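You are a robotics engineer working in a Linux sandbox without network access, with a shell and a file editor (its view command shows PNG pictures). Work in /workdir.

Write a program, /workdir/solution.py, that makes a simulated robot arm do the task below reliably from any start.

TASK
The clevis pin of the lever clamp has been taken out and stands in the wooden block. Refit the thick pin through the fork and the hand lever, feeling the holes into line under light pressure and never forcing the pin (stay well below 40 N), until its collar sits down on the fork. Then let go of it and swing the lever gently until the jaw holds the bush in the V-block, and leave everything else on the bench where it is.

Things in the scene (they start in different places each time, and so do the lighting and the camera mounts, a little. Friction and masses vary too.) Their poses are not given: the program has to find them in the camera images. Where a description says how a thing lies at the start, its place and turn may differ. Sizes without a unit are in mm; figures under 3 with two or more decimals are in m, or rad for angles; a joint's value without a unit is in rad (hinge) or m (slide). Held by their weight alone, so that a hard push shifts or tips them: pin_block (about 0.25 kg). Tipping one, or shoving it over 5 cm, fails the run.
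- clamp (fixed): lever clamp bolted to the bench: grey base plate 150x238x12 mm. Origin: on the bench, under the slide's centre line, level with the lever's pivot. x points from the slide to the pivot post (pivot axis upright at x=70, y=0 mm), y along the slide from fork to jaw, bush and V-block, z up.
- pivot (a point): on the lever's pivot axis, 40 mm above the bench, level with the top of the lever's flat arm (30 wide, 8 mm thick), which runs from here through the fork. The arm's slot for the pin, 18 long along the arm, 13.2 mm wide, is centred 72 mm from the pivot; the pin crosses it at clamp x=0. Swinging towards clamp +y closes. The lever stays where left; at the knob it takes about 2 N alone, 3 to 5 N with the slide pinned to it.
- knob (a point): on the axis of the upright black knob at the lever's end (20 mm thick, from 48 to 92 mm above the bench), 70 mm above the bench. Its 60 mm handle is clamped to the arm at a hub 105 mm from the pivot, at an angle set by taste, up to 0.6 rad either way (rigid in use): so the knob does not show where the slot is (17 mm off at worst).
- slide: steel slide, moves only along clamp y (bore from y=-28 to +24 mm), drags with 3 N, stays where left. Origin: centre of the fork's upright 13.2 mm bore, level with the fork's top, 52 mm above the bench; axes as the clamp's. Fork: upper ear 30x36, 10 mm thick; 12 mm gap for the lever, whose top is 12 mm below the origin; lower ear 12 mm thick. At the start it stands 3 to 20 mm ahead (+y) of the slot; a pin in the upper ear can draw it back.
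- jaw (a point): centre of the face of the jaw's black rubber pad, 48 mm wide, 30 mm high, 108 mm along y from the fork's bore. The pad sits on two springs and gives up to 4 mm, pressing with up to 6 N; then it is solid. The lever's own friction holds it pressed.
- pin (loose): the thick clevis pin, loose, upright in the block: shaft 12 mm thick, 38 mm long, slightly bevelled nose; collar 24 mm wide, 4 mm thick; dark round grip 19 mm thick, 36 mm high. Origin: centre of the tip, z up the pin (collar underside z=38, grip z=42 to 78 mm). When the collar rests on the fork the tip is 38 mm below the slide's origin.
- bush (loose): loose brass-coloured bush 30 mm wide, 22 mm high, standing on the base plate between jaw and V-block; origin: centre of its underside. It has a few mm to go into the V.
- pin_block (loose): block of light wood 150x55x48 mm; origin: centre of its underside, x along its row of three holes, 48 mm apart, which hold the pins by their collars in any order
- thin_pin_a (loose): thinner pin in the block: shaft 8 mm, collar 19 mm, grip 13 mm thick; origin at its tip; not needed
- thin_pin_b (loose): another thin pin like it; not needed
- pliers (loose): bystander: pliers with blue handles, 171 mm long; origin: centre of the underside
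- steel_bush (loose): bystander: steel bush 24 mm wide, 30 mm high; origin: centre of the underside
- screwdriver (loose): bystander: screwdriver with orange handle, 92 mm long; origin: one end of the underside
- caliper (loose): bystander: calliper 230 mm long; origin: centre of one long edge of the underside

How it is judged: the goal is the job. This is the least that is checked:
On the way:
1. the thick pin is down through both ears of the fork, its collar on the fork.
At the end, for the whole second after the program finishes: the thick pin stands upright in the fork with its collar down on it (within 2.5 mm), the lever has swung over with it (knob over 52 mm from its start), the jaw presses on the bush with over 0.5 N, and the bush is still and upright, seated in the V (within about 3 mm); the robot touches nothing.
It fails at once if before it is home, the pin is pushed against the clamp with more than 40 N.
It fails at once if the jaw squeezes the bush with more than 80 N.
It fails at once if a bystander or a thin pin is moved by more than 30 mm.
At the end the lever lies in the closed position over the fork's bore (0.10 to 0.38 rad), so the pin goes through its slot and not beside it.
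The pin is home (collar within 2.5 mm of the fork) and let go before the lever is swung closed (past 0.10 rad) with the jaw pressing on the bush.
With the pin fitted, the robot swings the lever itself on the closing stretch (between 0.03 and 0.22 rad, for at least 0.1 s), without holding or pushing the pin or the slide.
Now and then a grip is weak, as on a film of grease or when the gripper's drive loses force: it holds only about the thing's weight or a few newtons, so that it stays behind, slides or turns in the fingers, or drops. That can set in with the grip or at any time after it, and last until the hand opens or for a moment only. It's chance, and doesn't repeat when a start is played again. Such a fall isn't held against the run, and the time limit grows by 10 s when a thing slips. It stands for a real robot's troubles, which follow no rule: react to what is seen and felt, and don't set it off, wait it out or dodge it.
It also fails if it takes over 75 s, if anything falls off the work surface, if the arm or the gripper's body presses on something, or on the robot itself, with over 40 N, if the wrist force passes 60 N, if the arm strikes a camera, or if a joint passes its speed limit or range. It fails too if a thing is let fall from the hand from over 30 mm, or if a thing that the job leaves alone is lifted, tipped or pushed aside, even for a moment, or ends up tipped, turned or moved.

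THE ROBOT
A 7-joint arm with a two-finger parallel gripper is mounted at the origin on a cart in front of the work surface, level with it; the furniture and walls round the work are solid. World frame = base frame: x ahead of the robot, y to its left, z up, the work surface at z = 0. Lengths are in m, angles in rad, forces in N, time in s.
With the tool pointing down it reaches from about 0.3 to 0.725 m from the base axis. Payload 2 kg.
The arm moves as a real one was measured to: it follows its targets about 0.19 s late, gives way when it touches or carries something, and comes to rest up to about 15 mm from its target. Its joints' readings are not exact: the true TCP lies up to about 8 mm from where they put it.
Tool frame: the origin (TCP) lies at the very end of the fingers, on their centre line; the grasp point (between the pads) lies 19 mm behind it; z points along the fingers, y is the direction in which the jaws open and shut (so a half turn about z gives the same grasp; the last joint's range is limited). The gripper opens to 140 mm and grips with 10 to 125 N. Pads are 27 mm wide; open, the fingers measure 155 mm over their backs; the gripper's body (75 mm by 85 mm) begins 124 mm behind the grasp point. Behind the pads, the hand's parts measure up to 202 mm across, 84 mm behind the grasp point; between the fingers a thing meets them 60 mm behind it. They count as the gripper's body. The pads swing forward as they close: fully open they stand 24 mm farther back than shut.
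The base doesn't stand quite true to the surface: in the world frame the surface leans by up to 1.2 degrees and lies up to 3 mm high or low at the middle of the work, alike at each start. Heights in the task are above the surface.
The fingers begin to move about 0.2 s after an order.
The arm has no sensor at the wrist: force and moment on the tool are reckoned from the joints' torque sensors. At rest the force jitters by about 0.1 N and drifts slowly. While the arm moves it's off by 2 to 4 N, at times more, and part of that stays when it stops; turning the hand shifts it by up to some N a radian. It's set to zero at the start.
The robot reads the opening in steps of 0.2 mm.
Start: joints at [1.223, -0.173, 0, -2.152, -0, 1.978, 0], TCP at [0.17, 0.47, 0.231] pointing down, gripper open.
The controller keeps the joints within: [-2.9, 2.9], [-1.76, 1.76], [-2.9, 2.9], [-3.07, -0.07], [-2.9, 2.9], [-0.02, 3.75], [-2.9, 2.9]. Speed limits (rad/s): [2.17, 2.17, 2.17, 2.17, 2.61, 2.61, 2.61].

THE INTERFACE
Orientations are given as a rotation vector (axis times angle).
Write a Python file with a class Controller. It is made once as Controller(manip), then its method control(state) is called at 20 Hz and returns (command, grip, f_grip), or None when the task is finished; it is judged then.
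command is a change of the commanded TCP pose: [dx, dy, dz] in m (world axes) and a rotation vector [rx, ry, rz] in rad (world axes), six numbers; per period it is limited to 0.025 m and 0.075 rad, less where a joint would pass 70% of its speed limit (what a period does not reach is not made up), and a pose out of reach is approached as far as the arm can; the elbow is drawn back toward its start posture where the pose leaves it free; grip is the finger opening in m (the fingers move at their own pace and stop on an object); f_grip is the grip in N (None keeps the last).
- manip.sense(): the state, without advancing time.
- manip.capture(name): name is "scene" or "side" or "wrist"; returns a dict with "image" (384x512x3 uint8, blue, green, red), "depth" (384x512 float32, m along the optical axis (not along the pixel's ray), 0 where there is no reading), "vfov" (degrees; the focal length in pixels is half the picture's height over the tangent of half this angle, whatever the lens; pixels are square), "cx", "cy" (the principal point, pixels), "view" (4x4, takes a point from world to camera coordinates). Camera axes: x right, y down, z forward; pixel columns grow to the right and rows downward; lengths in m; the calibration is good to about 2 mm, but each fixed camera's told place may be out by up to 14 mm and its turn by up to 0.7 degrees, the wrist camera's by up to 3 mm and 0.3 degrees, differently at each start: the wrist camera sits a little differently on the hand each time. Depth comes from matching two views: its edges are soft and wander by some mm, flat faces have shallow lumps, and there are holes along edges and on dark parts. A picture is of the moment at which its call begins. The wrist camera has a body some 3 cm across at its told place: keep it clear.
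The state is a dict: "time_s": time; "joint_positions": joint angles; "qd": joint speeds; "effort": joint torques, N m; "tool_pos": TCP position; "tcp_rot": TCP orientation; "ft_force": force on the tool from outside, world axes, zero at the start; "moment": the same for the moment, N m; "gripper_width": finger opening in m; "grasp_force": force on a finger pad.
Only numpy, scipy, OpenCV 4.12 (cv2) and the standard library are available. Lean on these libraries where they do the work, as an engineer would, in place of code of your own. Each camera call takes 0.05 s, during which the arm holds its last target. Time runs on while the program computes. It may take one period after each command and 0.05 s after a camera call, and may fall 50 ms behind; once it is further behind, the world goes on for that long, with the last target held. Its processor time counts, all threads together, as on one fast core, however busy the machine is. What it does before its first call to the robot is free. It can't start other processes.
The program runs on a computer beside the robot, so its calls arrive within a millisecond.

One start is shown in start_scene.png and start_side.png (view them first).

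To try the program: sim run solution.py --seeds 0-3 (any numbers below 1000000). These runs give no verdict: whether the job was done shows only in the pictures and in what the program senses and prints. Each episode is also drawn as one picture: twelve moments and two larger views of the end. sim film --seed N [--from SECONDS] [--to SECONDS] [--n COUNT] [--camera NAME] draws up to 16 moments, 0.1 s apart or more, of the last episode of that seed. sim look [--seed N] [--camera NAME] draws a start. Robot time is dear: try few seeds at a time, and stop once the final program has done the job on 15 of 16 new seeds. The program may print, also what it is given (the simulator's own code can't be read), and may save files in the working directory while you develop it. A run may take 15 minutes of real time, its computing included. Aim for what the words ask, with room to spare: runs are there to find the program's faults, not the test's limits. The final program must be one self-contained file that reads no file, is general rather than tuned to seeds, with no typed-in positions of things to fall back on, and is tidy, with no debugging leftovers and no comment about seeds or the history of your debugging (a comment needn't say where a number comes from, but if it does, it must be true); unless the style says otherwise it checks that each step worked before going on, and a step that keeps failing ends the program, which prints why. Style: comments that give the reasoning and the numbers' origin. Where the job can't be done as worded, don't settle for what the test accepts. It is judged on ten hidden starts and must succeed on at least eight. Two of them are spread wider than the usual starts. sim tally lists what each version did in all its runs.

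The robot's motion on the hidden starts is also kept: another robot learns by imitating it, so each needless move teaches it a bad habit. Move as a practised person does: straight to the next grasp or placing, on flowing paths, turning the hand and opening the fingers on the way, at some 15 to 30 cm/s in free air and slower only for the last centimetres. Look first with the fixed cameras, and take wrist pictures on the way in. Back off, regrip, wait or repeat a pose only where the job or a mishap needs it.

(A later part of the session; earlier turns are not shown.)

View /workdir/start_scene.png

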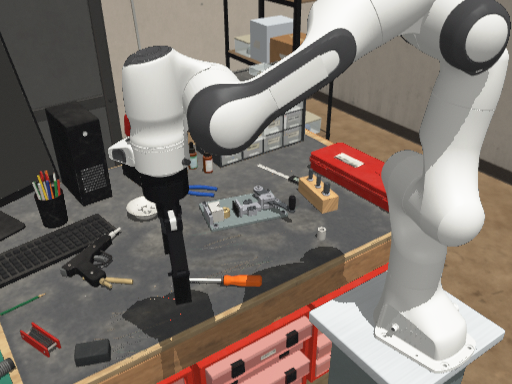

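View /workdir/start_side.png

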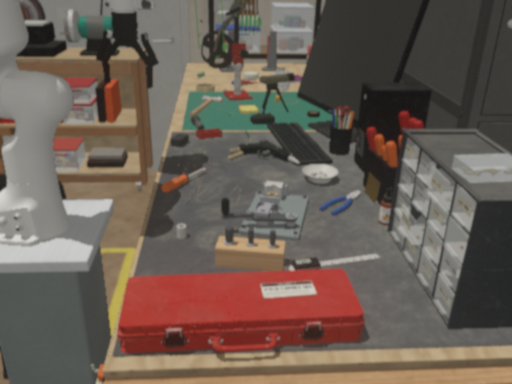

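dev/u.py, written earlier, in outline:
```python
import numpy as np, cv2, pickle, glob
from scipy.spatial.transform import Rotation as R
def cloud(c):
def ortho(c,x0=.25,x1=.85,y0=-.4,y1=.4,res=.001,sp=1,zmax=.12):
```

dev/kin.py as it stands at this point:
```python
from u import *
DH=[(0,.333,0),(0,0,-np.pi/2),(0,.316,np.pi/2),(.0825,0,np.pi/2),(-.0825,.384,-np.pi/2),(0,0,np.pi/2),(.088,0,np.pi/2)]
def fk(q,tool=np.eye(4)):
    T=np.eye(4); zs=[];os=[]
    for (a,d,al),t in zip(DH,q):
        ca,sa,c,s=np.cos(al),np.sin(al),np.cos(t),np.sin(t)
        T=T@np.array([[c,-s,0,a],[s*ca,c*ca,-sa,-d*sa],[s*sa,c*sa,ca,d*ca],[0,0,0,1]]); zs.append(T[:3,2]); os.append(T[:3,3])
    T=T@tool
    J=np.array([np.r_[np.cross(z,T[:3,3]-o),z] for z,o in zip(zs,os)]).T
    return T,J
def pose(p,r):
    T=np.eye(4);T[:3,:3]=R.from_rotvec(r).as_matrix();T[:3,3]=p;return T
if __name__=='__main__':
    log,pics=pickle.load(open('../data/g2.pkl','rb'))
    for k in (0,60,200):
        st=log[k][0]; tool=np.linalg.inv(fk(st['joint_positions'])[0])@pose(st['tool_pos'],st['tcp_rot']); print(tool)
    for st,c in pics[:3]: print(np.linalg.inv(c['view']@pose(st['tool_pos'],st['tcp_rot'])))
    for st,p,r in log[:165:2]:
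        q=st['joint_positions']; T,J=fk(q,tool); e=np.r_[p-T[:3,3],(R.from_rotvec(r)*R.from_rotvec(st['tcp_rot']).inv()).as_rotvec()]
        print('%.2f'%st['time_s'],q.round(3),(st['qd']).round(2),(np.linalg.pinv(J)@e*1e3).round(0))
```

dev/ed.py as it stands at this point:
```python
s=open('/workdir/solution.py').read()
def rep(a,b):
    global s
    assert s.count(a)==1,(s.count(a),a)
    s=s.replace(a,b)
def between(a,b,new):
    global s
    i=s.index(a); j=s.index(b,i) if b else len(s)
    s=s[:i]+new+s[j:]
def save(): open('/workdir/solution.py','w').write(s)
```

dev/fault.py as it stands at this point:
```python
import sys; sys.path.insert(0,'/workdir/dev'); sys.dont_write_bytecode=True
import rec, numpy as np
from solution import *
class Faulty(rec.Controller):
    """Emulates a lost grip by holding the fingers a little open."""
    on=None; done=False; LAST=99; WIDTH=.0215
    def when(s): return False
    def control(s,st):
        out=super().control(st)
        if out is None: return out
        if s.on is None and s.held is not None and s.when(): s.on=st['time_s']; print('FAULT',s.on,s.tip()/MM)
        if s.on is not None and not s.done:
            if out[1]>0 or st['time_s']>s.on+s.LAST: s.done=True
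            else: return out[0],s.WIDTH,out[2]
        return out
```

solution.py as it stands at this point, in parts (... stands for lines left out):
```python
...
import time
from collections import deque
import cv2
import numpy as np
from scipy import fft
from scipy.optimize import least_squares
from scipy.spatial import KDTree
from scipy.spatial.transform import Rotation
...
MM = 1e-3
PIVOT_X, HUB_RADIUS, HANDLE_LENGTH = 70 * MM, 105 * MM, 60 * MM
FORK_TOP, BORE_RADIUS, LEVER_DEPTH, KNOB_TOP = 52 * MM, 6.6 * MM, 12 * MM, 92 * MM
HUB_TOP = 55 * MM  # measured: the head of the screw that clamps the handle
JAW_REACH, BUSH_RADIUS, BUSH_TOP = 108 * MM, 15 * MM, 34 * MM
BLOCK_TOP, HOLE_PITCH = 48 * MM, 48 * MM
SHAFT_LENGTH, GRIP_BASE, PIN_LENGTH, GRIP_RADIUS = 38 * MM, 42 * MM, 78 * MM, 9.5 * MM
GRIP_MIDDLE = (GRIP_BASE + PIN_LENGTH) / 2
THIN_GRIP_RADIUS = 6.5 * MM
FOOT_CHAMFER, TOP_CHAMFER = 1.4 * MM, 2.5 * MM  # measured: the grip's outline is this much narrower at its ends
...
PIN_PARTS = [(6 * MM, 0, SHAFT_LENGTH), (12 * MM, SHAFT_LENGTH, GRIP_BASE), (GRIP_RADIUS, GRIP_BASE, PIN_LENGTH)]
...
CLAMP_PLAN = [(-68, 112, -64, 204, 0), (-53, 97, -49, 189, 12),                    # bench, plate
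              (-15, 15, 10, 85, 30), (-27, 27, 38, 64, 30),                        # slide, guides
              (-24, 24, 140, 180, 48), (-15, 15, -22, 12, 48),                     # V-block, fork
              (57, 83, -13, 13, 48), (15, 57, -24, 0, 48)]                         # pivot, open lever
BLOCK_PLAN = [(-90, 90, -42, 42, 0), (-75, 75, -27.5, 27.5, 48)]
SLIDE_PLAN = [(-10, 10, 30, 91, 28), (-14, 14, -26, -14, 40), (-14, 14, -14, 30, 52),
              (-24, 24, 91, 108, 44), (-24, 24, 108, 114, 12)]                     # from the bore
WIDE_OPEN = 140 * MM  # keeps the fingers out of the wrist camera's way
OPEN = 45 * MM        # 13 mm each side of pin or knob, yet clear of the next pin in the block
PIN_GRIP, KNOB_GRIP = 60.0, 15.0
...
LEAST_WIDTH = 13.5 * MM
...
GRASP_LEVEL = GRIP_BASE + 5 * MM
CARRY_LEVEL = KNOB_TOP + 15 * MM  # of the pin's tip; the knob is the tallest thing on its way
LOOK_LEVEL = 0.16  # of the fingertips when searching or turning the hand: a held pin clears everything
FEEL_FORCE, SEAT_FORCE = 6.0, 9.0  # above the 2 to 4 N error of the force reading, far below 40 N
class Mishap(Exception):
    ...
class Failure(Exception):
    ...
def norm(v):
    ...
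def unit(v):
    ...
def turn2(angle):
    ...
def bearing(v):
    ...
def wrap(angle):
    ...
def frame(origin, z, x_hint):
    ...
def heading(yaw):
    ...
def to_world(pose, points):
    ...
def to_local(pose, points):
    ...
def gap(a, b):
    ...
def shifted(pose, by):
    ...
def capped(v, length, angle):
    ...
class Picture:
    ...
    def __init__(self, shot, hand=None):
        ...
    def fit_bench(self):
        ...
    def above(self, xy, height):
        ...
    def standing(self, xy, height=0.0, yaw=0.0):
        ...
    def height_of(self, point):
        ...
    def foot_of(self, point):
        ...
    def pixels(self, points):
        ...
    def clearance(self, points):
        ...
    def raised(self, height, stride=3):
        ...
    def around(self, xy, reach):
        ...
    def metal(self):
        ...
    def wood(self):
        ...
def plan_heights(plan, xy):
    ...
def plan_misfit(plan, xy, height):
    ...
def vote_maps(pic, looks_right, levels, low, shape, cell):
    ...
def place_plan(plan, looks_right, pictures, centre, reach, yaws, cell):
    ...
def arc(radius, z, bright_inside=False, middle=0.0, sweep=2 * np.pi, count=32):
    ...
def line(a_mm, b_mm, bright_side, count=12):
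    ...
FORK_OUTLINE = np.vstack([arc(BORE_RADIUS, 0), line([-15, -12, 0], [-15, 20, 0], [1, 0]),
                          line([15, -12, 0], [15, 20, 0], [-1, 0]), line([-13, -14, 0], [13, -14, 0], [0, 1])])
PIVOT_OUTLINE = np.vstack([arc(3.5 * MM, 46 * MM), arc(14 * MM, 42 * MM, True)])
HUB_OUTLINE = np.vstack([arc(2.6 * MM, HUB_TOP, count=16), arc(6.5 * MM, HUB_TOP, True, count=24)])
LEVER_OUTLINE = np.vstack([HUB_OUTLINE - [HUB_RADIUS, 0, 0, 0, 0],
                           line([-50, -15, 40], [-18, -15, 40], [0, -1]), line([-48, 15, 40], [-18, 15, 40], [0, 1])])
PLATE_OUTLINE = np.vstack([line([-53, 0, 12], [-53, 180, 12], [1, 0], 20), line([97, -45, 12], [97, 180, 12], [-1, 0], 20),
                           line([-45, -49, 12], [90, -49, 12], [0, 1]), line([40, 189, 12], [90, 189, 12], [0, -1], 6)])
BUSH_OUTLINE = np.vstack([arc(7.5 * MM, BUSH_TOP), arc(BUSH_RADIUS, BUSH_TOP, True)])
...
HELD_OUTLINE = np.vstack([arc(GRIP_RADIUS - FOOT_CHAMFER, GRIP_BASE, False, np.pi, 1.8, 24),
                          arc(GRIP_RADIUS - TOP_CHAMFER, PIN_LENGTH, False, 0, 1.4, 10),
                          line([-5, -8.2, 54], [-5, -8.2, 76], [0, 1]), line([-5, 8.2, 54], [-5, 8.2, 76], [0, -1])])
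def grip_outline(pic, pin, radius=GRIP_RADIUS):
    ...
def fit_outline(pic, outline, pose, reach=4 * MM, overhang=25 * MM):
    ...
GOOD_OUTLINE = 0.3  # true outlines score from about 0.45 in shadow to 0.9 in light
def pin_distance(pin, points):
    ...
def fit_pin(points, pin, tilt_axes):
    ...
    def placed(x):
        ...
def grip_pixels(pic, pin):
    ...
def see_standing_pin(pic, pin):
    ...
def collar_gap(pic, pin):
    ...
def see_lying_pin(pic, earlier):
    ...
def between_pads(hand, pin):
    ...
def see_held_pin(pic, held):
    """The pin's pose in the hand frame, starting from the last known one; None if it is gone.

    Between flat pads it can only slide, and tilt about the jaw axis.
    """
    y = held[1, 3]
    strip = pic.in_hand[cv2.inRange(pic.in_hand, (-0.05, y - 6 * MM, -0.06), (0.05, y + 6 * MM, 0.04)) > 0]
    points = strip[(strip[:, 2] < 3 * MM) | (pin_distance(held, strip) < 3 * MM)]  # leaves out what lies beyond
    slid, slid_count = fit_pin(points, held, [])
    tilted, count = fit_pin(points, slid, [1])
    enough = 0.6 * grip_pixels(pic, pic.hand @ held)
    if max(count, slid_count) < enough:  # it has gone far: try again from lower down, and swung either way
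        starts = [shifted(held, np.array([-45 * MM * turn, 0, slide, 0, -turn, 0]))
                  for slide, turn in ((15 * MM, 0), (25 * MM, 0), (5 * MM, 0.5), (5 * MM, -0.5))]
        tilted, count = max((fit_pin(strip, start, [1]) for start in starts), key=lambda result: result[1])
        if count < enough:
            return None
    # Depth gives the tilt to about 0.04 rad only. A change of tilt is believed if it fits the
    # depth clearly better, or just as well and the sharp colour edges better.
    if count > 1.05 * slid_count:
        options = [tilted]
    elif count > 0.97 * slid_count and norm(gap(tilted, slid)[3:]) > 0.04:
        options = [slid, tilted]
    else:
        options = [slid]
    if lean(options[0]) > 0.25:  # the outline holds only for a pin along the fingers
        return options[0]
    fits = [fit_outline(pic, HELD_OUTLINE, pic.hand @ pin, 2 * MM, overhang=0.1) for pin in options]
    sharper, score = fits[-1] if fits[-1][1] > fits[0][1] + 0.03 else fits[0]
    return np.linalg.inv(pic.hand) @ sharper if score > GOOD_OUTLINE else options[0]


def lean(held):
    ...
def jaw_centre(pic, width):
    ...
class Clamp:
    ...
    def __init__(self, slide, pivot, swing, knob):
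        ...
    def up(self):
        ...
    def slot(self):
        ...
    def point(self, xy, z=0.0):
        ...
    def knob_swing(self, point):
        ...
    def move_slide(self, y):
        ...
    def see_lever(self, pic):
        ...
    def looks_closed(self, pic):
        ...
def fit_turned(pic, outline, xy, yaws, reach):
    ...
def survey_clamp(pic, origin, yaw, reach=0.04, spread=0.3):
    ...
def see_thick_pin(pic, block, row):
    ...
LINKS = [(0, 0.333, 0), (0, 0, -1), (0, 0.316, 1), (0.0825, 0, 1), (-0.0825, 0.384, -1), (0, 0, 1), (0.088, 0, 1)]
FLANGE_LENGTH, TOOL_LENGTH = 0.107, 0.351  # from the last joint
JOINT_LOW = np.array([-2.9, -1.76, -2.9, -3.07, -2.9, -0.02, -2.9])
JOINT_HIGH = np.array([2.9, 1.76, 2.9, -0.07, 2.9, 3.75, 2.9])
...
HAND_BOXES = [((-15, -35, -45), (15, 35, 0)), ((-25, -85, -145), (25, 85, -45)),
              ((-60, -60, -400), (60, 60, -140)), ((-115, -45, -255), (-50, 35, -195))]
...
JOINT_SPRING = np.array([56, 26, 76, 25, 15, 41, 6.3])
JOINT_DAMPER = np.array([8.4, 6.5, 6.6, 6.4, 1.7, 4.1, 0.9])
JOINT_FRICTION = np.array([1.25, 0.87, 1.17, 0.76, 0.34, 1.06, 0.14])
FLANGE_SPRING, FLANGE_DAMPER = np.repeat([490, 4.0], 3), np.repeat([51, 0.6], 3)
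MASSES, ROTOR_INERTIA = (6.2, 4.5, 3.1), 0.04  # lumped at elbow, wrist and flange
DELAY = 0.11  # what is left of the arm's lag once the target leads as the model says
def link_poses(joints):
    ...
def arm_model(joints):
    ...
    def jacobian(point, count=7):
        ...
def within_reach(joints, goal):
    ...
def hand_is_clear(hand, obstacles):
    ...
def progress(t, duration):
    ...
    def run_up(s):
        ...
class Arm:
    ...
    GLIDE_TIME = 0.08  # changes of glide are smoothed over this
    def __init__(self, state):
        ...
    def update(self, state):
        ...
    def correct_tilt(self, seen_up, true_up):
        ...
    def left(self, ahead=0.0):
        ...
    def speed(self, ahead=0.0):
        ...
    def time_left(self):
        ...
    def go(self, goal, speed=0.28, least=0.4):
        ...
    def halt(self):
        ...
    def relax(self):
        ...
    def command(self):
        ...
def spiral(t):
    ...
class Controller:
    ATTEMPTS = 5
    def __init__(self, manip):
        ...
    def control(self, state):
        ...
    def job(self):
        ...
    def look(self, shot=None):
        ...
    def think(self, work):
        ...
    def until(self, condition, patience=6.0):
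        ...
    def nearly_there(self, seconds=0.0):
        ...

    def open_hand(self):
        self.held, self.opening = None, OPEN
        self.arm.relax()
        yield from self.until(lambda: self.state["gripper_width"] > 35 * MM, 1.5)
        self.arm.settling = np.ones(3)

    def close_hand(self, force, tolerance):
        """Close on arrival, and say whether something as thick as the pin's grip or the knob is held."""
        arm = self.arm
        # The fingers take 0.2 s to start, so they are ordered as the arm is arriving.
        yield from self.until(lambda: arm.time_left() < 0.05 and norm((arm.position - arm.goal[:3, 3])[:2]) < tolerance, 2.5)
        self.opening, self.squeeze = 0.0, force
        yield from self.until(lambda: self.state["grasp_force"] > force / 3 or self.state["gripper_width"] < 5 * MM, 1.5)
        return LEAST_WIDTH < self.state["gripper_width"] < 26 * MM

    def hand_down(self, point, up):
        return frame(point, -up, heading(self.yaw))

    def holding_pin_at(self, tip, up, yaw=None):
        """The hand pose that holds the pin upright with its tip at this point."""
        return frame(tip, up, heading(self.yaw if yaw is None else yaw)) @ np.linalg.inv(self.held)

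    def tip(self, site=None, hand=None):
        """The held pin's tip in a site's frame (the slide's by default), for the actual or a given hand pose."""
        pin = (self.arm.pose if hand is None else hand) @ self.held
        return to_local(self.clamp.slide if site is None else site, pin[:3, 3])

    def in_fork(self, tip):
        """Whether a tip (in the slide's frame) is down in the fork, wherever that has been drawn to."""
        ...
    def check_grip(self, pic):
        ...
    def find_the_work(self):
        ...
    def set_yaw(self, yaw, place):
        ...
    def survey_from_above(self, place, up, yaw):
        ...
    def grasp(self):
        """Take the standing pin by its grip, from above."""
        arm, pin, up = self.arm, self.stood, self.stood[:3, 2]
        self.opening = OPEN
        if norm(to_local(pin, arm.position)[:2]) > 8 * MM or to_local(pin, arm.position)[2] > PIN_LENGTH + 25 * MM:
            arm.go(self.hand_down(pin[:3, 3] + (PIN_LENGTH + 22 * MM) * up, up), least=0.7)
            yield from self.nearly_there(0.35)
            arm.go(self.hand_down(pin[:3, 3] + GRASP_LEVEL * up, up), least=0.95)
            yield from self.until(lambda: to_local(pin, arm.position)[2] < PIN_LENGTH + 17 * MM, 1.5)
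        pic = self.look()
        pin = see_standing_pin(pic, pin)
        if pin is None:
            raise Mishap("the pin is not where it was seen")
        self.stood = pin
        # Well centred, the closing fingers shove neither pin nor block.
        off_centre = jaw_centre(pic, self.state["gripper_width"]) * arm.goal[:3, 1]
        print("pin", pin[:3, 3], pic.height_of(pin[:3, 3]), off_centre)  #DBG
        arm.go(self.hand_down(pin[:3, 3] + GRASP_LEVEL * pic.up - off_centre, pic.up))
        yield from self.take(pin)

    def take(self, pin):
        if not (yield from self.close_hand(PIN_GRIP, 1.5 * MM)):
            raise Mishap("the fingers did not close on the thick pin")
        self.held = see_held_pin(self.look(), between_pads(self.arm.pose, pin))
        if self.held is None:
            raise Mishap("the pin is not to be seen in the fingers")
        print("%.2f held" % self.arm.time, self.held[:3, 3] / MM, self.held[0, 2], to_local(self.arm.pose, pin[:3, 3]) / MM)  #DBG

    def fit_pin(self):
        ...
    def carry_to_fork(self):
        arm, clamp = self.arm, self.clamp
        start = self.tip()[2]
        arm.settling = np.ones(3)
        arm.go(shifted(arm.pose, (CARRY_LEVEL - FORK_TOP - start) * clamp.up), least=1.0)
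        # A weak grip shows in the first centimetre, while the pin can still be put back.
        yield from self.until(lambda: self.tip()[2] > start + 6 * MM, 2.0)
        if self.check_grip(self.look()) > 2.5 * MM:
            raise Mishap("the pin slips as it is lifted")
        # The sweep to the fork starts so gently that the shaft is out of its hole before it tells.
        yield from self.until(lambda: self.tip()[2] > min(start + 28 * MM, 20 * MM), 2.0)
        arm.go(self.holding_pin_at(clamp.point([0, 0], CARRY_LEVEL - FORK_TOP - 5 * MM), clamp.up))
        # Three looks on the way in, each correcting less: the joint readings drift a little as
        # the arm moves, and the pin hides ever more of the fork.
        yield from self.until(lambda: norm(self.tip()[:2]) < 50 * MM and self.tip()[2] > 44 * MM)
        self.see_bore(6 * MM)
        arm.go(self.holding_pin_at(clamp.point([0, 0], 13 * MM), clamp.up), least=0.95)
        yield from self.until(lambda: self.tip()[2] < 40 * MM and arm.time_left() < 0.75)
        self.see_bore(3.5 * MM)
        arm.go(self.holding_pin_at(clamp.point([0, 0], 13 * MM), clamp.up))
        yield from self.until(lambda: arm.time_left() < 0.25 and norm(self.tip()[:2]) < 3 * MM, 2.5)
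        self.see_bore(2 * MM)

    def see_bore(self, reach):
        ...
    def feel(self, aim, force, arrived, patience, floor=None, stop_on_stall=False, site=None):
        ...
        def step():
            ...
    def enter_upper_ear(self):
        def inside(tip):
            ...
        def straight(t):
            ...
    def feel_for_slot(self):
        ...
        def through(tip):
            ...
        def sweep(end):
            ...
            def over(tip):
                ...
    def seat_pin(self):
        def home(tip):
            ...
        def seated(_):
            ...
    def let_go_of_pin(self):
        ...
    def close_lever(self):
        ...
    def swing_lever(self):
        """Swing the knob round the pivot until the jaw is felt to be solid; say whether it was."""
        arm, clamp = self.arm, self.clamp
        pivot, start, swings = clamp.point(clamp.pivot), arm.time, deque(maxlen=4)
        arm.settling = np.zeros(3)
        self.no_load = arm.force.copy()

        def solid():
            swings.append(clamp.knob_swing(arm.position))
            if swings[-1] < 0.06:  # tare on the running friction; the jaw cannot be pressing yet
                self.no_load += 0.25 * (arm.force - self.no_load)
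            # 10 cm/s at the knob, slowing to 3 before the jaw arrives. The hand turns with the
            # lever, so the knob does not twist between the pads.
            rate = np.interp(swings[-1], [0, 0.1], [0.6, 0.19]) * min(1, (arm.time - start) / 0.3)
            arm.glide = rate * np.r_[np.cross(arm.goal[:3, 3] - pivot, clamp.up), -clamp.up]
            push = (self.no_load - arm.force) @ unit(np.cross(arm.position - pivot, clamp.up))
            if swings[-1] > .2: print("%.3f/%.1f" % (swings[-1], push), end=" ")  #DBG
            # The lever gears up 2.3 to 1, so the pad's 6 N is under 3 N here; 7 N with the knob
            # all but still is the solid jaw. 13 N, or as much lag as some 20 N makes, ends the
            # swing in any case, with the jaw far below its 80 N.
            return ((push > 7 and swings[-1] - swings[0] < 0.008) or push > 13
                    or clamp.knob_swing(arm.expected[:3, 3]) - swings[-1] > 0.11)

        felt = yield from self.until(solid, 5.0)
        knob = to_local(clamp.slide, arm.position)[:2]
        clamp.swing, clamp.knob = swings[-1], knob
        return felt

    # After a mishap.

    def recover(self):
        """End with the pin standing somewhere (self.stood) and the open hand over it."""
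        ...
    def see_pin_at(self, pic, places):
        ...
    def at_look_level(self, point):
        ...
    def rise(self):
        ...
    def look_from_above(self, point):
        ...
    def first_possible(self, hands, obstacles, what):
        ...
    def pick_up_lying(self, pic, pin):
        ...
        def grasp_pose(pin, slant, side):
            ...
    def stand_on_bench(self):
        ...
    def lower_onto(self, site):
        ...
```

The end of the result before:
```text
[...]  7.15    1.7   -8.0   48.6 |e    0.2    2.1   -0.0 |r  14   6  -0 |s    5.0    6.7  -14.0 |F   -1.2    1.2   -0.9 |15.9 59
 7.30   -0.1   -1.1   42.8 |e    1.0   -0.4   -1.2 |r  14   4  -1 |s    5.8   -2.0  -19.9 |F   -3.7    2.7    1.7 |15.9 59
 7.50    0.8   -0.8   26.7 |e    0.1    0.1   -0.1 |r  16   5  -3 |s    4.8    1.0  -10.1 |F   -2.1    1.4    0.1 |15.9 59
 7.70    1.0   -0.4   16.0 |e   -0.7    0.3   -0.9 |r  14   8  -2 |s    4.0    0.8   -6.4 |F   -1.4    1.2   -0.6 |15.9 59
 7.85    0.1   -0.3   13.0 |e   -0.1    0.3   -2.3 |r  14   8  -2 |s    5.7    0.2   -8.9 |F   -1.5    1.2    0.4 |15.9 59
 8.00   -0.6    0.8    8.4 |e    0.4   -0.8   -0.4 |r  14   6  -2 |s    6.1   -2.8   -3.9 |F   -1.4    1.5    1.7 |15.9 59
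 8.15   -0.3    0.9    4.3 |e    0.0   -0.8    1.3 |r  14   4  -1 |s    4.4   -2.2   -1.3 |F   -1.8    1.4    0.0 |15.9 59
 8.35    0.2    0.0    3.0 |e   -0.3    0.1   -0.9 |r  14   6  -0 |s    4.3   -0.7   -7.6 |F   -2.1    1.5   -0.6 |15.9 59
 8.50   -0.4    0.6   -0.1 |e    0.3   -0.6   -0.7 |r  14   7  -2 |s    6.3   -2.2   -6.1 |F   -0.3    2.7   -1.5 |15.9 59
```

```bash
cd /workdir/dev; cat > t19.py <<'E'
from u import *
import sys,time,io,contextlib; sys.path.insert(0,'..')
import solution
from solution import *
from kin import pose
np.set_printoptions(precision=2)
o=solution.fit_pin
def fp(p,pin,ax):
    r=o(p,pin,ax); print('      ',ax,r[1],r[0][:3,3]*1e3,'%.2f'%r[0][0,2]); return r
solution.fit_pin=fp
for k,t0,t1 in(('2d1f',6.2,6.8),('6038',7.3,8),('93fd',13.5,19),('0a8d',8.8,13.2)):
  S,P=load(k)
  for n,st,c in P[2:]:
    t=st['time_s']
    if not t0<t<t1: continue
    H=[a['held'] for s,a in S if a['held'] is not None and s['time_s']<t]
    H=H[-1]
    if k=='2d1f': H=[a['held'] for s,a in S if a['held'] is not None][0]
    pic=Picture(c,pose(st['tool_pos'],st['tcp_rot'])); print(k,t,H[:3,3]*1e3,grip_pixels(pic,pic.hand@H))
    r=see_held_pin(pic,H); print('  ->',r is not None and r[:3,3]*1e3)
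E
OMP_NUM_THREADS=1 python t19.py
```

```text
2d1f 6.275 [ 1.28 -0.51 47.22] 569.1779610705286
       [] 167 [-1.46 -6.2  46.47] 0.00
       [1] 165 [-3.76 -6.38 46.69] 0.04
       [1] 444 [-47.65  -0.48  41.48] 0.67
       [1] 447 [-47.71  -0.48  41.43] 0.67
       [1] 442 [-49.59  -0.12  39.67] 0.70
       [1] 485 [-24.62   0.31  57.58] 0.10
  -> [-24.62   0.31  57.58]
2d1f 6.675 [ 1.28 -0.51 47.22] 569.1727569534382
       [] 226 [-0.01 -6.36 62.1 ] 0.00
       [1] 224 [ 0.16 -6.37 62.09] -0.00
       [1] 288 [-2.75 -0.29 62.08] 0.01
       [1] 288 [-48.87   0.    23.67] 0.99
       [1] 204 [-29.04   0.01  43.56] 0.83
       [1] 229 [33.4   0.06 23.95] -1.00
  -> False
6038 7.6833 [ 0.12 -1.23 46.47] 575.3072769638619
       [] 51 [-5.17  0.74 54.35] 0.00
       [1] 60 [-10.11   0.77  53.59] 0.18
       [1] 58 [-3.61  1.09 60.55] -0.06
       [1] 58 [-6.69  3.17 72.93] 0.09
       [1] 60 [-14.49   1.02  56.32] 0.31
       [1] 61 [-5.84  0.97 58.75] 0.00
  -> False
6038 7.9833 [ 0.12 -1.23 46.47] 575.3059147494862
       [] 229 [-1.3   0.87 41.01] 0.00
       [1] 240 [-2.72  1.01 40.76] 0.09
       [1] 192 [-9.85  0.37 58.73] 0.28
       [1] 298 [-4.89  4.58 77.09] 0.11
       [1] 154 [-21.07  -5.05  51.4 ] 0.46
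       [1] 120 [-7.75 -6.49 61.96] 0.13
  -> False
93fd 13.5417 [ 0.5  -0.4  45.61] 579.0253233747779
       [] 229 [ 4.53 -0.59 32.61] 0.00
       [1] 443 [26.27 -0.86 24.6 ] -0.51
  -> [26.27 -0.86 24.6 ]
93fd 14.3417 [-42.08  -0.83  25.3 ] 448.6795308337652
       [] 1154 [-46.38  -0.65  28.01] 0.87
       [1] 1158 [-46.21  -0.69  28.23] 0.87
  -> [-46.38  -0.65  28.01]
93fd 17.4417 [-46.38  -0.65  28.01] 446.83514318205295
       [] 1152 [-46.64  -0.91  27.98] 0.87
       [1] 1163 [-46.39  -0.92  28.38] 0.87
  -> [-46.64  -0.91  27.98]
93fd 18.4417 [-46.38  -0.65  28.01] 446.83436430378686
       [] 1164 [-46.47  -0.58  27.83] 0.87
       [1] 1179 [-46.32  -0.67  28.21] 0.87
  -> [-46.47  -0.58  27.83]
0a8d 8.9 [ 0.79 -1.92 45.18] 580.7697734196861
       [] 612 [-0.08 -2.26 49.17] 0.00
       [1] 625 [-1.01 -2.13 49.2 ] 0.02
  -> [ 1.7  -3.94 49.18]
0a8d 9.45 [ 1.7  -3.94 49.18] 559.1506117079196
       [] 570 [ 0.9  -1.67 48.03] 0.00
       [1] 577 [-0.72 -1.85 48.04] 0.03
  -> [ 1.68 -3.37 48.03]
0a8d 9.55 [ 1.68 -3.37 48.03] 564.722847517094
       [] 556 [ 0.8  -2.09 47.93] 0.00
       [1] 555 [ 0.49 -2.15 47.94] 0.01
  -> [ 1.77 -3.84 47.93]
0a8d 10.1 [ 1.68 -3.37 48.03] 564.729499122326
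       [] 564 [ 0.82 -1.71 47.91] 0.00
       [1] 574 [-0.21 -1.66 47.96] 0.02
  -> [ 1.85 -3.46 47.91]
0a8d 11.05 [ 1.68 -3.37 48.03] 564.730688383665
       [] 562 [ 0.69 -1.48 47.9 ] 0.00
       [1] 575 [-1.07 -1.4  47.92] 0.03
  -> [ 1.71 -3.17 47.9 ]
0a8d 11.35 [ 1.68 -3.37 48.03] 564.7239895596251
       [] 565 [ 0.81 -1.95 47.86] 0.00
       [1] 589 [-1.46 -2.04 47.87] 0.04
  -> [ 1.42 -3.84 47.86]
0a8d 11.9 [ 1.68 -3.37 48.03] 564.7360448431753
       [] 577 [ 0.47 -0.97 46.38] 0.00
       [1] 577 [-0.14 -1.04 46.39] 0.01
  -> [ 2.13 -2.48 46.38]
0a8d 12.0 [ 2.13 -2.48 46.38] 571.74651352736
       [] 592 [ 0.74 -1.91 44.41] 0.00
       [1] 592 [ 0.66 -1.93 44.39] 0.00
  -> [ 2.24 -3.49 44.41]
0a8d 12.15 [ 2.24 -3.49 44.41] 581.5647655183183
       [] 607 [ 3.19 -0.62 44.1 ] 0.00
       [1] 626 [ 1.22 -0.66 44.1 ] 0.03
  -> [ 4.35 -0.96 44.1 ]
0a8d 12.7 [ 4.35 -0.96 44.1 ] 577.9530243440411
       [] 636 [ 5.21 -0.37 44.01] 0.00
       [1] 636 [ 5.34 -0.39 44.  ] -0.00
  -> [ 6.31 -0.69 44.01]
0a8d 13.1 [ 6.31 -0.69 44.01] 573.7963029348381
       [] 605 [ 6.72 -2.64 43.95] 0.00
       [1] 608 [ 8.11 -2.69 43.88] -0.02
  -> [ 7.74 -3.95 43.95]
```

```bash
cd /workdir/dev; cat > e.py <<'E'
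from ed import *
between('''    slid, slid_count = fit_pin(points, held, [])''','''    # Depth gives the tilt to about''','''    usual = grip_pixels(pic, pic.hand @ held)
    if len(points) < 0.6 * usual:
        return None
    slid, slid_count = fit_pin(points, held, [])
    tilted, count = fit_pin(points, slid, [1])
    if max(count, slid_count) < 0.9 * usual:  # it has gone far: start again from where its top is now
        top = np.median(points[points[:, 2] < np.percentile(points[:, 2], 25) + 2 * MM], 0) * [1, 0, 1] + [0, y, 0]
        starts = [shifted(held, np.array([0, 0, 0, 0, turn, 0])) for turn in (0, 0.5, -0.5)]
        starts = [shifted(pin, top - to_world(pin, np.array([0, 0, PIN_LENGTH]))) for pin in starts]
        slid, slid_count = fit_pin(points, starts[0], [])
        tilted, count = max([(tilted, count)] + [fit_pin(points, pin, [1]) for pin in starts], key=lambda fit: fit[1])
        if max(count, slid_count) < 0.6 * usual:
            return None
''')
rep('''        arm.go(self.hand_down(pin[:3, 3] + GRASP_LEVEL * pic.up - off_centre, pic.up))''','''        arm.go(self.hand_down(pin[:3, 3] + GRASP_LEVEL * pic.up - off_centre, pic.up), speed=0.1)''')
between('''    def close_hand(''','''    def hand_down(''','''    def close_hand(self, force, tolerance):
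        """Close on arrival, and say whether something as thick as the pin's grip or the knob is held."""
        arm, widths = self.arm, deque(maxlen=4)

        def shut():
            widths.append(self.state["gripper_width"])
            return self.state["grasp_force"] > force / 3 or (widths[-1] < 30 * MM and np.ptp(widths) < 0.5 * MM)

        # The fingers take 0.2 s to start, so they are ordered as the arm is arriving.
        yield from self.until(lambda: arm.time_left() < 0.05 and norm((arm.position - arm.goal[:3, 3])[:2]) < tolerance, 2.5)
        self.opening, self.squeeze = 0.0, force
        yield from self.until(shut, 1.5)
        return LEAST_WIDTH < self.state["gripper_width"] < 26 * MM

    def grip_is_weak(self):
        return self.state["grasp_force"] < self.squeeze / 3

''')
rep('''            raise Mishap("the fingers did not close on the thick pin")
''','''            raise Mishap("the fingers did not close on the thick pin")
        if self.grip_is_weak():
            raise Mishap("the fingers grip too weakly")
''')
rep('''        yield from self.until(lambda: self.tip()[2] > start + 6 * MM, 2.0)
        if self.check_grip(self.look()) > 2.5 * MM:
            raise Mishap("the pin slips as it is lifted")''','''        yield from self.until(lambda: self.tip()[2] > start + 5 * MM or self.grip_is_weak(), 2.0)
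        if self.grip_is_weak() or self.check_grip(self.look()) > 2.5 * MM:
            raise Mishap("the grip gives way as the pin is lifted")''')
rep('''        felt = yield from self.until(solid, 5.0)
        knob = to_local(clamp.slide, arm.position)[:2]
        clamp.swing, clamp.knob = swings[-1], knob
        return felt''','''        # Past 0.45 rad the lever cannot be following: the fingers must have given way.
        in_time = yield from self.until(lambda: solid() or swings[-1] > 0.45, 5.0)
        clamp.swing, clamp.knob = swings[-1], to_local(clamp.slide, arm.position)[:2]
        return in_time and clamp.swing <= 0.45''')
save()
E
python e.py; OMP_NUM_THREADS=1 python t19.py | head -32
```

```text
2d1f 6.275 [ 1.28 -0.51 47.22] 569.1779610705286
       [] 167 [-1.46 -6.2  46.47] 0.00
       [1] 165 [-3.76 -6.38 46.69] 0.04
       [] 459 [-0.62 -1.16 57.99] 0.00
       [1] 459 [-0.34 -1.15 57.98] -0.00
       [1] 459 [-0.35 -1.15 57.99] -0.00
       [1] 224 [-57.52   0.41  29.71] 0.81
  -> [-0.18 -0.45 57.99]
2d1f 6.675 [ 1.28 -0.51 47.22] 569.1727569534382
  -> False
6038 7.6833 [ 0.12 -1.23 46.47] 575.3072769638619
  -> False
6038 7.9833 [ 0.12 -1.23 46.47] 575.3059147494862
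  -> False
93fd 13.5417 [ 0.5  -0.4  45.61] 579.0253233747779
       [] 229 [ 4.53 -0.59 32.61] 0.00
       [1] 443 [26.27 -0.86 24.6 ] -0.51
       [] 219 [17.02 -0.97 62.09] 0.00
       [1] 692 [-36.39  -0.13  25.23] 0.84
       [1] 870 [ 66.1   -0.35 -34.  ] -0.88
       [1] 876 [-25.32  -0.06  10.41] 0.89
  -> [-25.32  -0.06  10.41]
93fd 14.3417 [-42.08  -0.83  25.3 ] 448.6795308337652
       [] 1154 [-46.38  -0.65  28.01] 0.87
       [1] 1158 [-46.21  -0.69  28.23] 0.87
  -> [-46.38  -0.65  28.01]
93fd 17.4417 [-46.38  -0.65  28.01] 446.83514318205295
       [] 1152 [-46.64  -0.91  27.98] 0.87
       [1] 1163 [-46.39  -0.92  28.38] 0.87
  -> [-46.64  -0.91  27.98]
93fd 18.4417 [-46.38  -0.65  28.01] 446.83436430378686
       [] 1164 [-46.47  -0.58  27.83] 0.87
```

```bash
cd /workdir/dev; mk(){ printf "import sys; sys.path.insert(0,'/workdir/dev'); sys.dont_write_bytecode=True\nfrom fault import *\nclass Controller(Faulty):\n    LAST=$2\n    def when(s): return $3\n" > f_$1.py; }
mk block 0.5 "s.tip(s.stood)[2]>.06"
mk plate 0.5 "norm(s.tip()[:2])<.15"
cat > f_beside.py <<'E'
import sys; sys.path.insert(0,'/workdir/dev'); sys.dont_write_bytecode=True
from fault import *
class Controller(Faulty):
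    n=0
    def feel_for_slot(s):
        s.n+=1; c=s.clamp; old=c.swing
        if s.n==1: c.swing=np.arctan(np.tan(old)+22/70)
        try: yield from super().feel_for_slot()
        finally: c.swing=old
E
cat > f_aim.py <<'E'
import sys; sys.path.insert(0,'/workdir/dev'); sys.dont_write_bytecode=True
from fault import *
class Controller(Faulty):
    def enter_upper_ear(s):
        s.clamp.slide=shifted(s.clamp.slide,np.array([.003,-.002,0])); return (yield from super().enter_upper_ear())
    def feel_for_slot(s):
        c=s.clamp; old=c.swing; c.swing=np.arctan(np.tan(old)+7/70)
        try: yield from super().feel_for_slot()
        finally: c.swing=old
E
cd ..; (sim run dev/f_block.py --seeds 19 > o1 & sim run dev/f_plate.py --seeds 20 > o2 & sim run dev/f_beside.py --seeds 21 >o3 & sim run dev/f_aim.py --seeds 22 > o4; wait); cat o1 o2 o3 o4 | grep -v '^        '
```

```text
seed 19: ran (9.6 s, 0.05 s of it while the program computed)
  peaks (forces smoothed over 0.04 s; joint_speed as a share of its limit): {'wrist_N': 4.09, 'joint_speed': 0.26}
  printed:
    /workdir/data/run_227922_555f.pkl
    coarse 0.5337187 [0.56  0.038] 0.2328017407006344 1.1122959 [ 0.518 -0.118] 0.2664503707713244
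    survey 1.08 0.42 0.43 0.46 0.46 [0.564 0.015] yaw 0.197 rough -0.285 swing -0.281 [0.07  0.006] 242
    clamp [0.567 0.005 0.058] [ 0.    -0.014] [-0.089 -0.035] [ 0.017  0.004 -0.   ]
    hole 0.62 0.39 [-0.001  0.001]
    hole 0.32 0.50 [0.005 0.001]
    hole 0.31 0.49 [-0.005 -0.005]
    pin [ 0.475 -0.147  0.016] 0.009775010603708978 [ 0. -0. -0.]
    5.00 held [ 1.739  0.663 46.885] 0.00025432592950965 [ 0.16  -0.788 46.772]
    FAULT 5.7 [-117.105 -130.382   21.914]
    At 6.5 s: the pin is not to be seen in the fingers
    At 6.5 s: the pin has left the fingers
    lying 890 787 172.63240215667847 [ 0.459 -0.089  0.022] [ 0.987  0.134 -0.094]
    lying 890 690 173.29324979668127 [ 0.455 -0.089  0.023] [ 0.987  0.132 -0.095]
    lying 890 490 175.02360847048183 [ 0.538 -0.078  0.021] [-0.993 -0.101 -0.059]
    lying 890 419 174.7786408999449 [ 0.556 -0.074  0.022] [-0.983 -0.167 -0.076]
    Stopped: there is no room to grip the fallen pin
seed 19 drawn, picture: /workdir/pics/film_43_19.png
1 run
seed 20: ran (10.25 s)
  peaks (forces smoothed over 0.04 s; joint_speed as a share of its limit): {'wrist_N': 3.89, 'joint_speed': 0.28}
  printed:
    /workdir/data/run_227922_a828.pkl
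    coarse 0.5380538 [ 0.55  -0.038] -0.021592653589795674 0.58508146 [ 0.486 -0.214] -0.4529434326690299
    survey 1.09 0.52 0.69 0.80 0.77 [ 0.562 -0.035] yaw 0.007 rough -0.174 swing -0.156 [0.07  0.005] 220
    clamp [ 0.561 -0.043  0.059] [ 0.    -0.006] [-0.095 -0.006] [ 0.016  0.001 -0.   ]
    hole 0.84 0.42 [-0.     0.001]
    hole 0.38 0.90 [-0.004  0.001]
    hole 0.54 0.92 [-0.001 -0.002]
    pin [ 0.454 -0.189  0.017] 0.009890802968919856 [-0.     0.001 -0.   ]
    5.00 held [ 0.404 -0.876 46.644] 0.00013028581153710355 [-0.462 -1.887 46.78 ]
    FAULT 6.1 [ -87.153 -117.723   53.166]
    At 6.5 s: the pin is not to be seen in the fingers
    At 6.9 s: the pin has left the fingers
    lying 521 362 140.1239770206154 [ 0.613 -0.193  0.022] [ 0.512  0.853 -0.101]
    lying 521 443 140.91768232358135 [ 0.61  -0.201  0.02 ] [ 0.504  0.861 -0.065]
    lying 521 316 137.86952567505077 [ 0.656 -0.11   0.021] [-0.39  -0.918 -0.071]
    lying 521 361 140.49436407905722 [ 0.663 -0.103  0.016] [-0.446 -0.895  0.029]
    lying 15 310 144.53342571075345 [ 0.506 -0.187  0.075] [ 0.6   -0.408 -0.689]
    lying 15 365 149.21116679688697 [ 0.512 -0.199  0.094] [ 0.341 -0.117 -0.933]
    lying 15 240 194.3561372076639 [ 0.558 -0.212  0.008] [-0.578  0.187  0.795]
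    lying 15 277 180.27459930023213 [ 0.563 -0.216 -0.008] [-0.517  0.173  0.839]
    lying 9 248 218.98640521554827 [ 0.444 -0.156  0.001] [ 0.099 -0.133  0.986]
    lying 9 438 195.79228723617015 [ 0.447 -0.163 -0.022] [ 0.013 -0.012  1.   ]
    lying 9 533 160.2298654643114 [ 0.449 -0.166  0.094] [ 0.012  0.014 -1.   ]
    lying 9 522 160.11919778397524 [ 0.449 -0.165  0.094] [-0.02   0.007 -1.   ]
    lying 9 512 159.51260947185224 [ 0.46  -0.17   0.094] [-0.025  0.013 -1.   ]
    lying 9 510 159.59123703801754 [ 0.459 -0.169  0.094] [-0.027  0.009 -1.   ]
    lying 9 229 213.89446766090398 [ 0.472 -0.156  0.004] [-0.25  -0.239  0.938]
    lying 9 256 201.1222125233055 [ 0.469 -0.168 -0.015] [-0.165 -0.009  0.986]
    Stopped: there is no room to grip the fallen pin
seed 20 drawn, picture: /workdir/pics/film_42_20.png
1 run
seed 21: ran (54.9 s, 0.1 s of it while the program computed)
  peaks (forces smoothed over 0.04 s; joint_speed as a share of its limit): {'wrist_N': 13.89, 'joint_speed': 0.31}
  printed:
    /workdir/data/run_227922_6a94.pkl
    coarse 0.39037046 [0.533 0.162] -0.27516492106276724 1.0859439 [ 0.606 -0.142] 0.05736196462984488
    survey 1.03 0.64 0.87 0.83 0.71 [0.551 0.158] yaw -0.262 rough -0.290 swing -0.296 [0.07  0.005] 195
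    clamp [0.549 0.154 0.058] [ 0.    -0.017] [-0.089 -0.012] [ 0.016  0.008 -0.   ]
    hole 0.43 1.01 [0.002 0.004]
    hole 0.44 0.97 [-0.004  0.002]
    hole 0.82 0.45 [0.002 0.001]
    pin [ 0.658 -0.146  0.015] 0.010035310278064079 [ 0.     0.001 -0.   ]
    5.35 held [-0.125 -1.137 45.607] 0.0014403614446221018 [-1.005 -0.95  45.883]
    7.35 bore 0.68 [549.203 153.644  57.866] [ 26.382 -37.194  50.957]
    7.85 bore 0.90 [549.075 153.949  57.617] [-1.16   0.301 38.539]
    8.05 bore 0.81 [549.08  154.217  57.681] [-0.203 -0.034 24.041]
    9.25 feel [ 0.323  0.294 -5.968] [ 1.368  2.016 -0.02 ] True
    9.25 feel [ 0.323  0.294 -5.968] [ 1.368  2.016 -0.02 ] True
    9.90 feel [  0.706   1.731 -12.19 ] [-0.528 -1.848  4.611] False
    10.60 feel [  1.441   0.791 -12.26 ] [0.215 1.453 5.265] True
    11.75 feel [ -0.146   8.668 -17.879] [ 1.973 -2.168  0.69 ] True
    12.65 feel [ -0.022  10.043 -36.668] [ 1.618 -1.346  0.685] True
    12.85 feel [  0.349  10.356 -38.253] [-0.568 -1.173  4.601] True
    home (np.float64(7.745638372761571e-05), array([  0.53 ,  10.033, -38.229])) [  0.    -16.427]
    At 13.2 s: the pin stands beside the lever
    pin [0.552 0.163 0.019] 0.013821254820416904 [0.    0.001 0.   ]
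    16.10 held [-0.17  -1.107 46.554] -1.333106579705905e-05 [-0.302 -0.518 46.878]
    16.95 bore 0.26 [548.365 151.347  57.562] [ 0.327  5.12  44.861]
    17.50 bore 0.32 [549.199 154.603  57.642] [-0.761 -0.486 35.866]
    17.70 bore 0.42 [549.462 155.349  57.703] [-0.619 -0.759 19.562]
    18.90 feel [ 0.558 -0.527 -0.228] [0.169 0.202 5.474] False
    23.45 feel [ 7.47   1.386 -0.317] [ 0.042 -0.893  7.112] False
    24.30 bore 0.30 [551.005 161.056  57.62 ] [ 3.219  0.671 47.002]
    24.80 bore 0.34 [549.263 154.683  57.616] [-1.841 -2.444 39.296]
    25.05 bore 0.37 [549.45  155.223  57.663] [-0.466 -0.598 20.432]
    26.20 feel [ 0.498  0.226 -0.228] [-1.671  0.31   4.926] False
    30.75 feel [ 7.679  1.419 -0.278] [-0.005 -0.93   6.534] False
    At 30.8 s: the pin does not find the fork's bore
    34.30 feel [ 0.825  0.113 -0.385] [-2.02   0.632  3.809] False
    pin [0.549 0.056 0.005] -5.605015899633953e-06 [ 0.001  0.002 -0.   ]
    35.30 held [-0.701 -1.164 46.585] 0.0017446565240931374 [-0.836 -1.477 46.798]
    36.35 bore 0.27 [548.69  151.65   57.826] [  8.297 -42.108  51.384]
    36.85 bore 0.31 [549.119 154.265  57.654] [-0.008 -0.79  37.957]
    37.10 bore 0.34 [549.552 155.548  57.646] [-0.11   0.478 20.964]
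    38.25 feel [ 0.157  0.404 -0.042] [1.018 0.495 4.241] False
    42.80 feel [ 6.554  1.055 -0.145] [ 0.719 -1.009  5.856] False
    43.65 bore 0.33 [551.09  161.289  57.635] [ 2.638  0.265 46.991]
    44.15 bore 0.76 [551.244 162.617  57.634] [-1.625 -6.66  39.238]
    44.40 bore 0.71 [551.385 163.142  57.662] [-0.671 -2.604 20.166]
    45.60 feel [ 0.2    0.411 -5.659] [-0.341 -1.125 -1.783] True
    46.15 MOVED [-1.982 -1.142 46.609] 0.033293639159374784
    46.35 feel [ -0.591 -19.381  -9.379] [ 0.857  2.781 -1.529] True
    47.05 feel [ -0.039 -24.038 -12.391] [-2.809  0.833  4.051] False
    48.00 feel [ -0.477 -28.501 -16.089] [-1.762  4.492  1.942] True
    48.10 feel [ -0.054 -29.155 -18.194] [-2.255  5.378  0.486] True
    48.90 feel [ -0.635 -28.382 -35.028] [1.374 3.47  1.216] True
    49.00 feel [ -0.382 -28.043 -38.3  ] [0.742 3.458 6.441] True
    home (np.float64(-8.812440086880535e-06), array([  0.644, -27.126, -38.099])) [  0.    -24.923]
    bush 0.54 aside -3.5 play -3.3 swing 0.175 collar -0.0
seed 21 drawn, picture: /workdir/pics/film_40_21.png
1 run
seed 22: ran (21.84 s, 0.14 s of it while the program computed)
  peaks (forces smoothed over 0.04 s; joint_speed as a share of its limit): {'wrist_N': 12.54, 'joint_speed': 0.5}
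  printed:
    /workdir/data/run_227922_a77b.pkl
    coarse 0.34551355 [0.566 0.17 ] -0.021592653589795677 1.5234782 [ 0.43 -0.15] 0.18480841968215708
    survey 1.05 0.52 0.81 0.94 0.80 [0.596 0.155] yaw 0.076 rough -0.183 swing -0.188 [0.07  0.005] 186
    clamp [0.596 0.149 0.057] [ 0.    -0.008] [-0.079 -0.054] [ 0.019  0.014 -0.   ]
    hole 0.41 0.93 [-0.002  0.003]
    hole 0.37 0.96 [ 0.    -0.002]
    hole 0.86 0.41 [0.001 0.001]
    pin [ 0.484 -0.147  0.016] 0.009539905996182658 [-0.001  0.001  0.   ]
    5.39 held [-0.07  -1.28  46.035] 0.0031348652743564036 [-1.745 -1.507 45.982]
    7.39 bore 0.89 [595.723 148.937  57.682] [-17.62  -37.568  50.653]
    7.89 bore 0.78 [595.9   149.567  57.627] [-0.858  0.235 38.59 ]
    8.14 bore 0.75 [596.227 149.928  57.518] [-0.761 -0.686 20.532]
    9.34 feel [ 0.311  0.343 -0.978] [0.357 1.56  4.624] False
    12.79 feel [-1.21   0.543 -6.774] [-1.638  0.884  2.501] True
    12.79 feel [-0.     0.    -6.774] [-1.638  0.884  2.501] True
    13.34 MOVED [-1.336 -1.254 46.187] 0.03742946890159259
    13.44 feel [ -1.425  -0.844 -13.246] [-2.182  3.463  4.922] False
    14.34 feel [ -0.936  -6.032 -13.661] [-3.587  3.789  5.09 ] True
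    14.89 feel [ -0.854  -6.929 -18.632] [-1.143 -1.176  1.44 ] True
    15.69 feel [ -0.526  -7.393 -36.155] [-2.556  2.052  1.654] True
    15.89 feel [ -0.372  -7.353 -39.157] [-2.353  1.524  4.486] True
    home (np.float64(-0.0005094301464352857), array([  0.426,  -5.966, -39.009])) [ 0.    -7.063]
    0.203/-0.2 0.218/0.6 0.229/0.8 0.237/1.1 0.242/1.2 0.246/1.0 0.251/1.0 0.260/1.2 0.270/2.0 0.275/3.0 0.275/3.6 0.275/4.3 0.276/4.7 0.279/5.1 0.280/6.4 0.281/7.1     lever 0.273 hub 0.267 r 106.5 score 0.67 [-91.023  17.253]
    bush 0.51 aside -1.6 play -6.8 swing 0.267 collar -0.6
seed 22 drawn, picture: /workdir/pics/film_41_22.png
1 run
```

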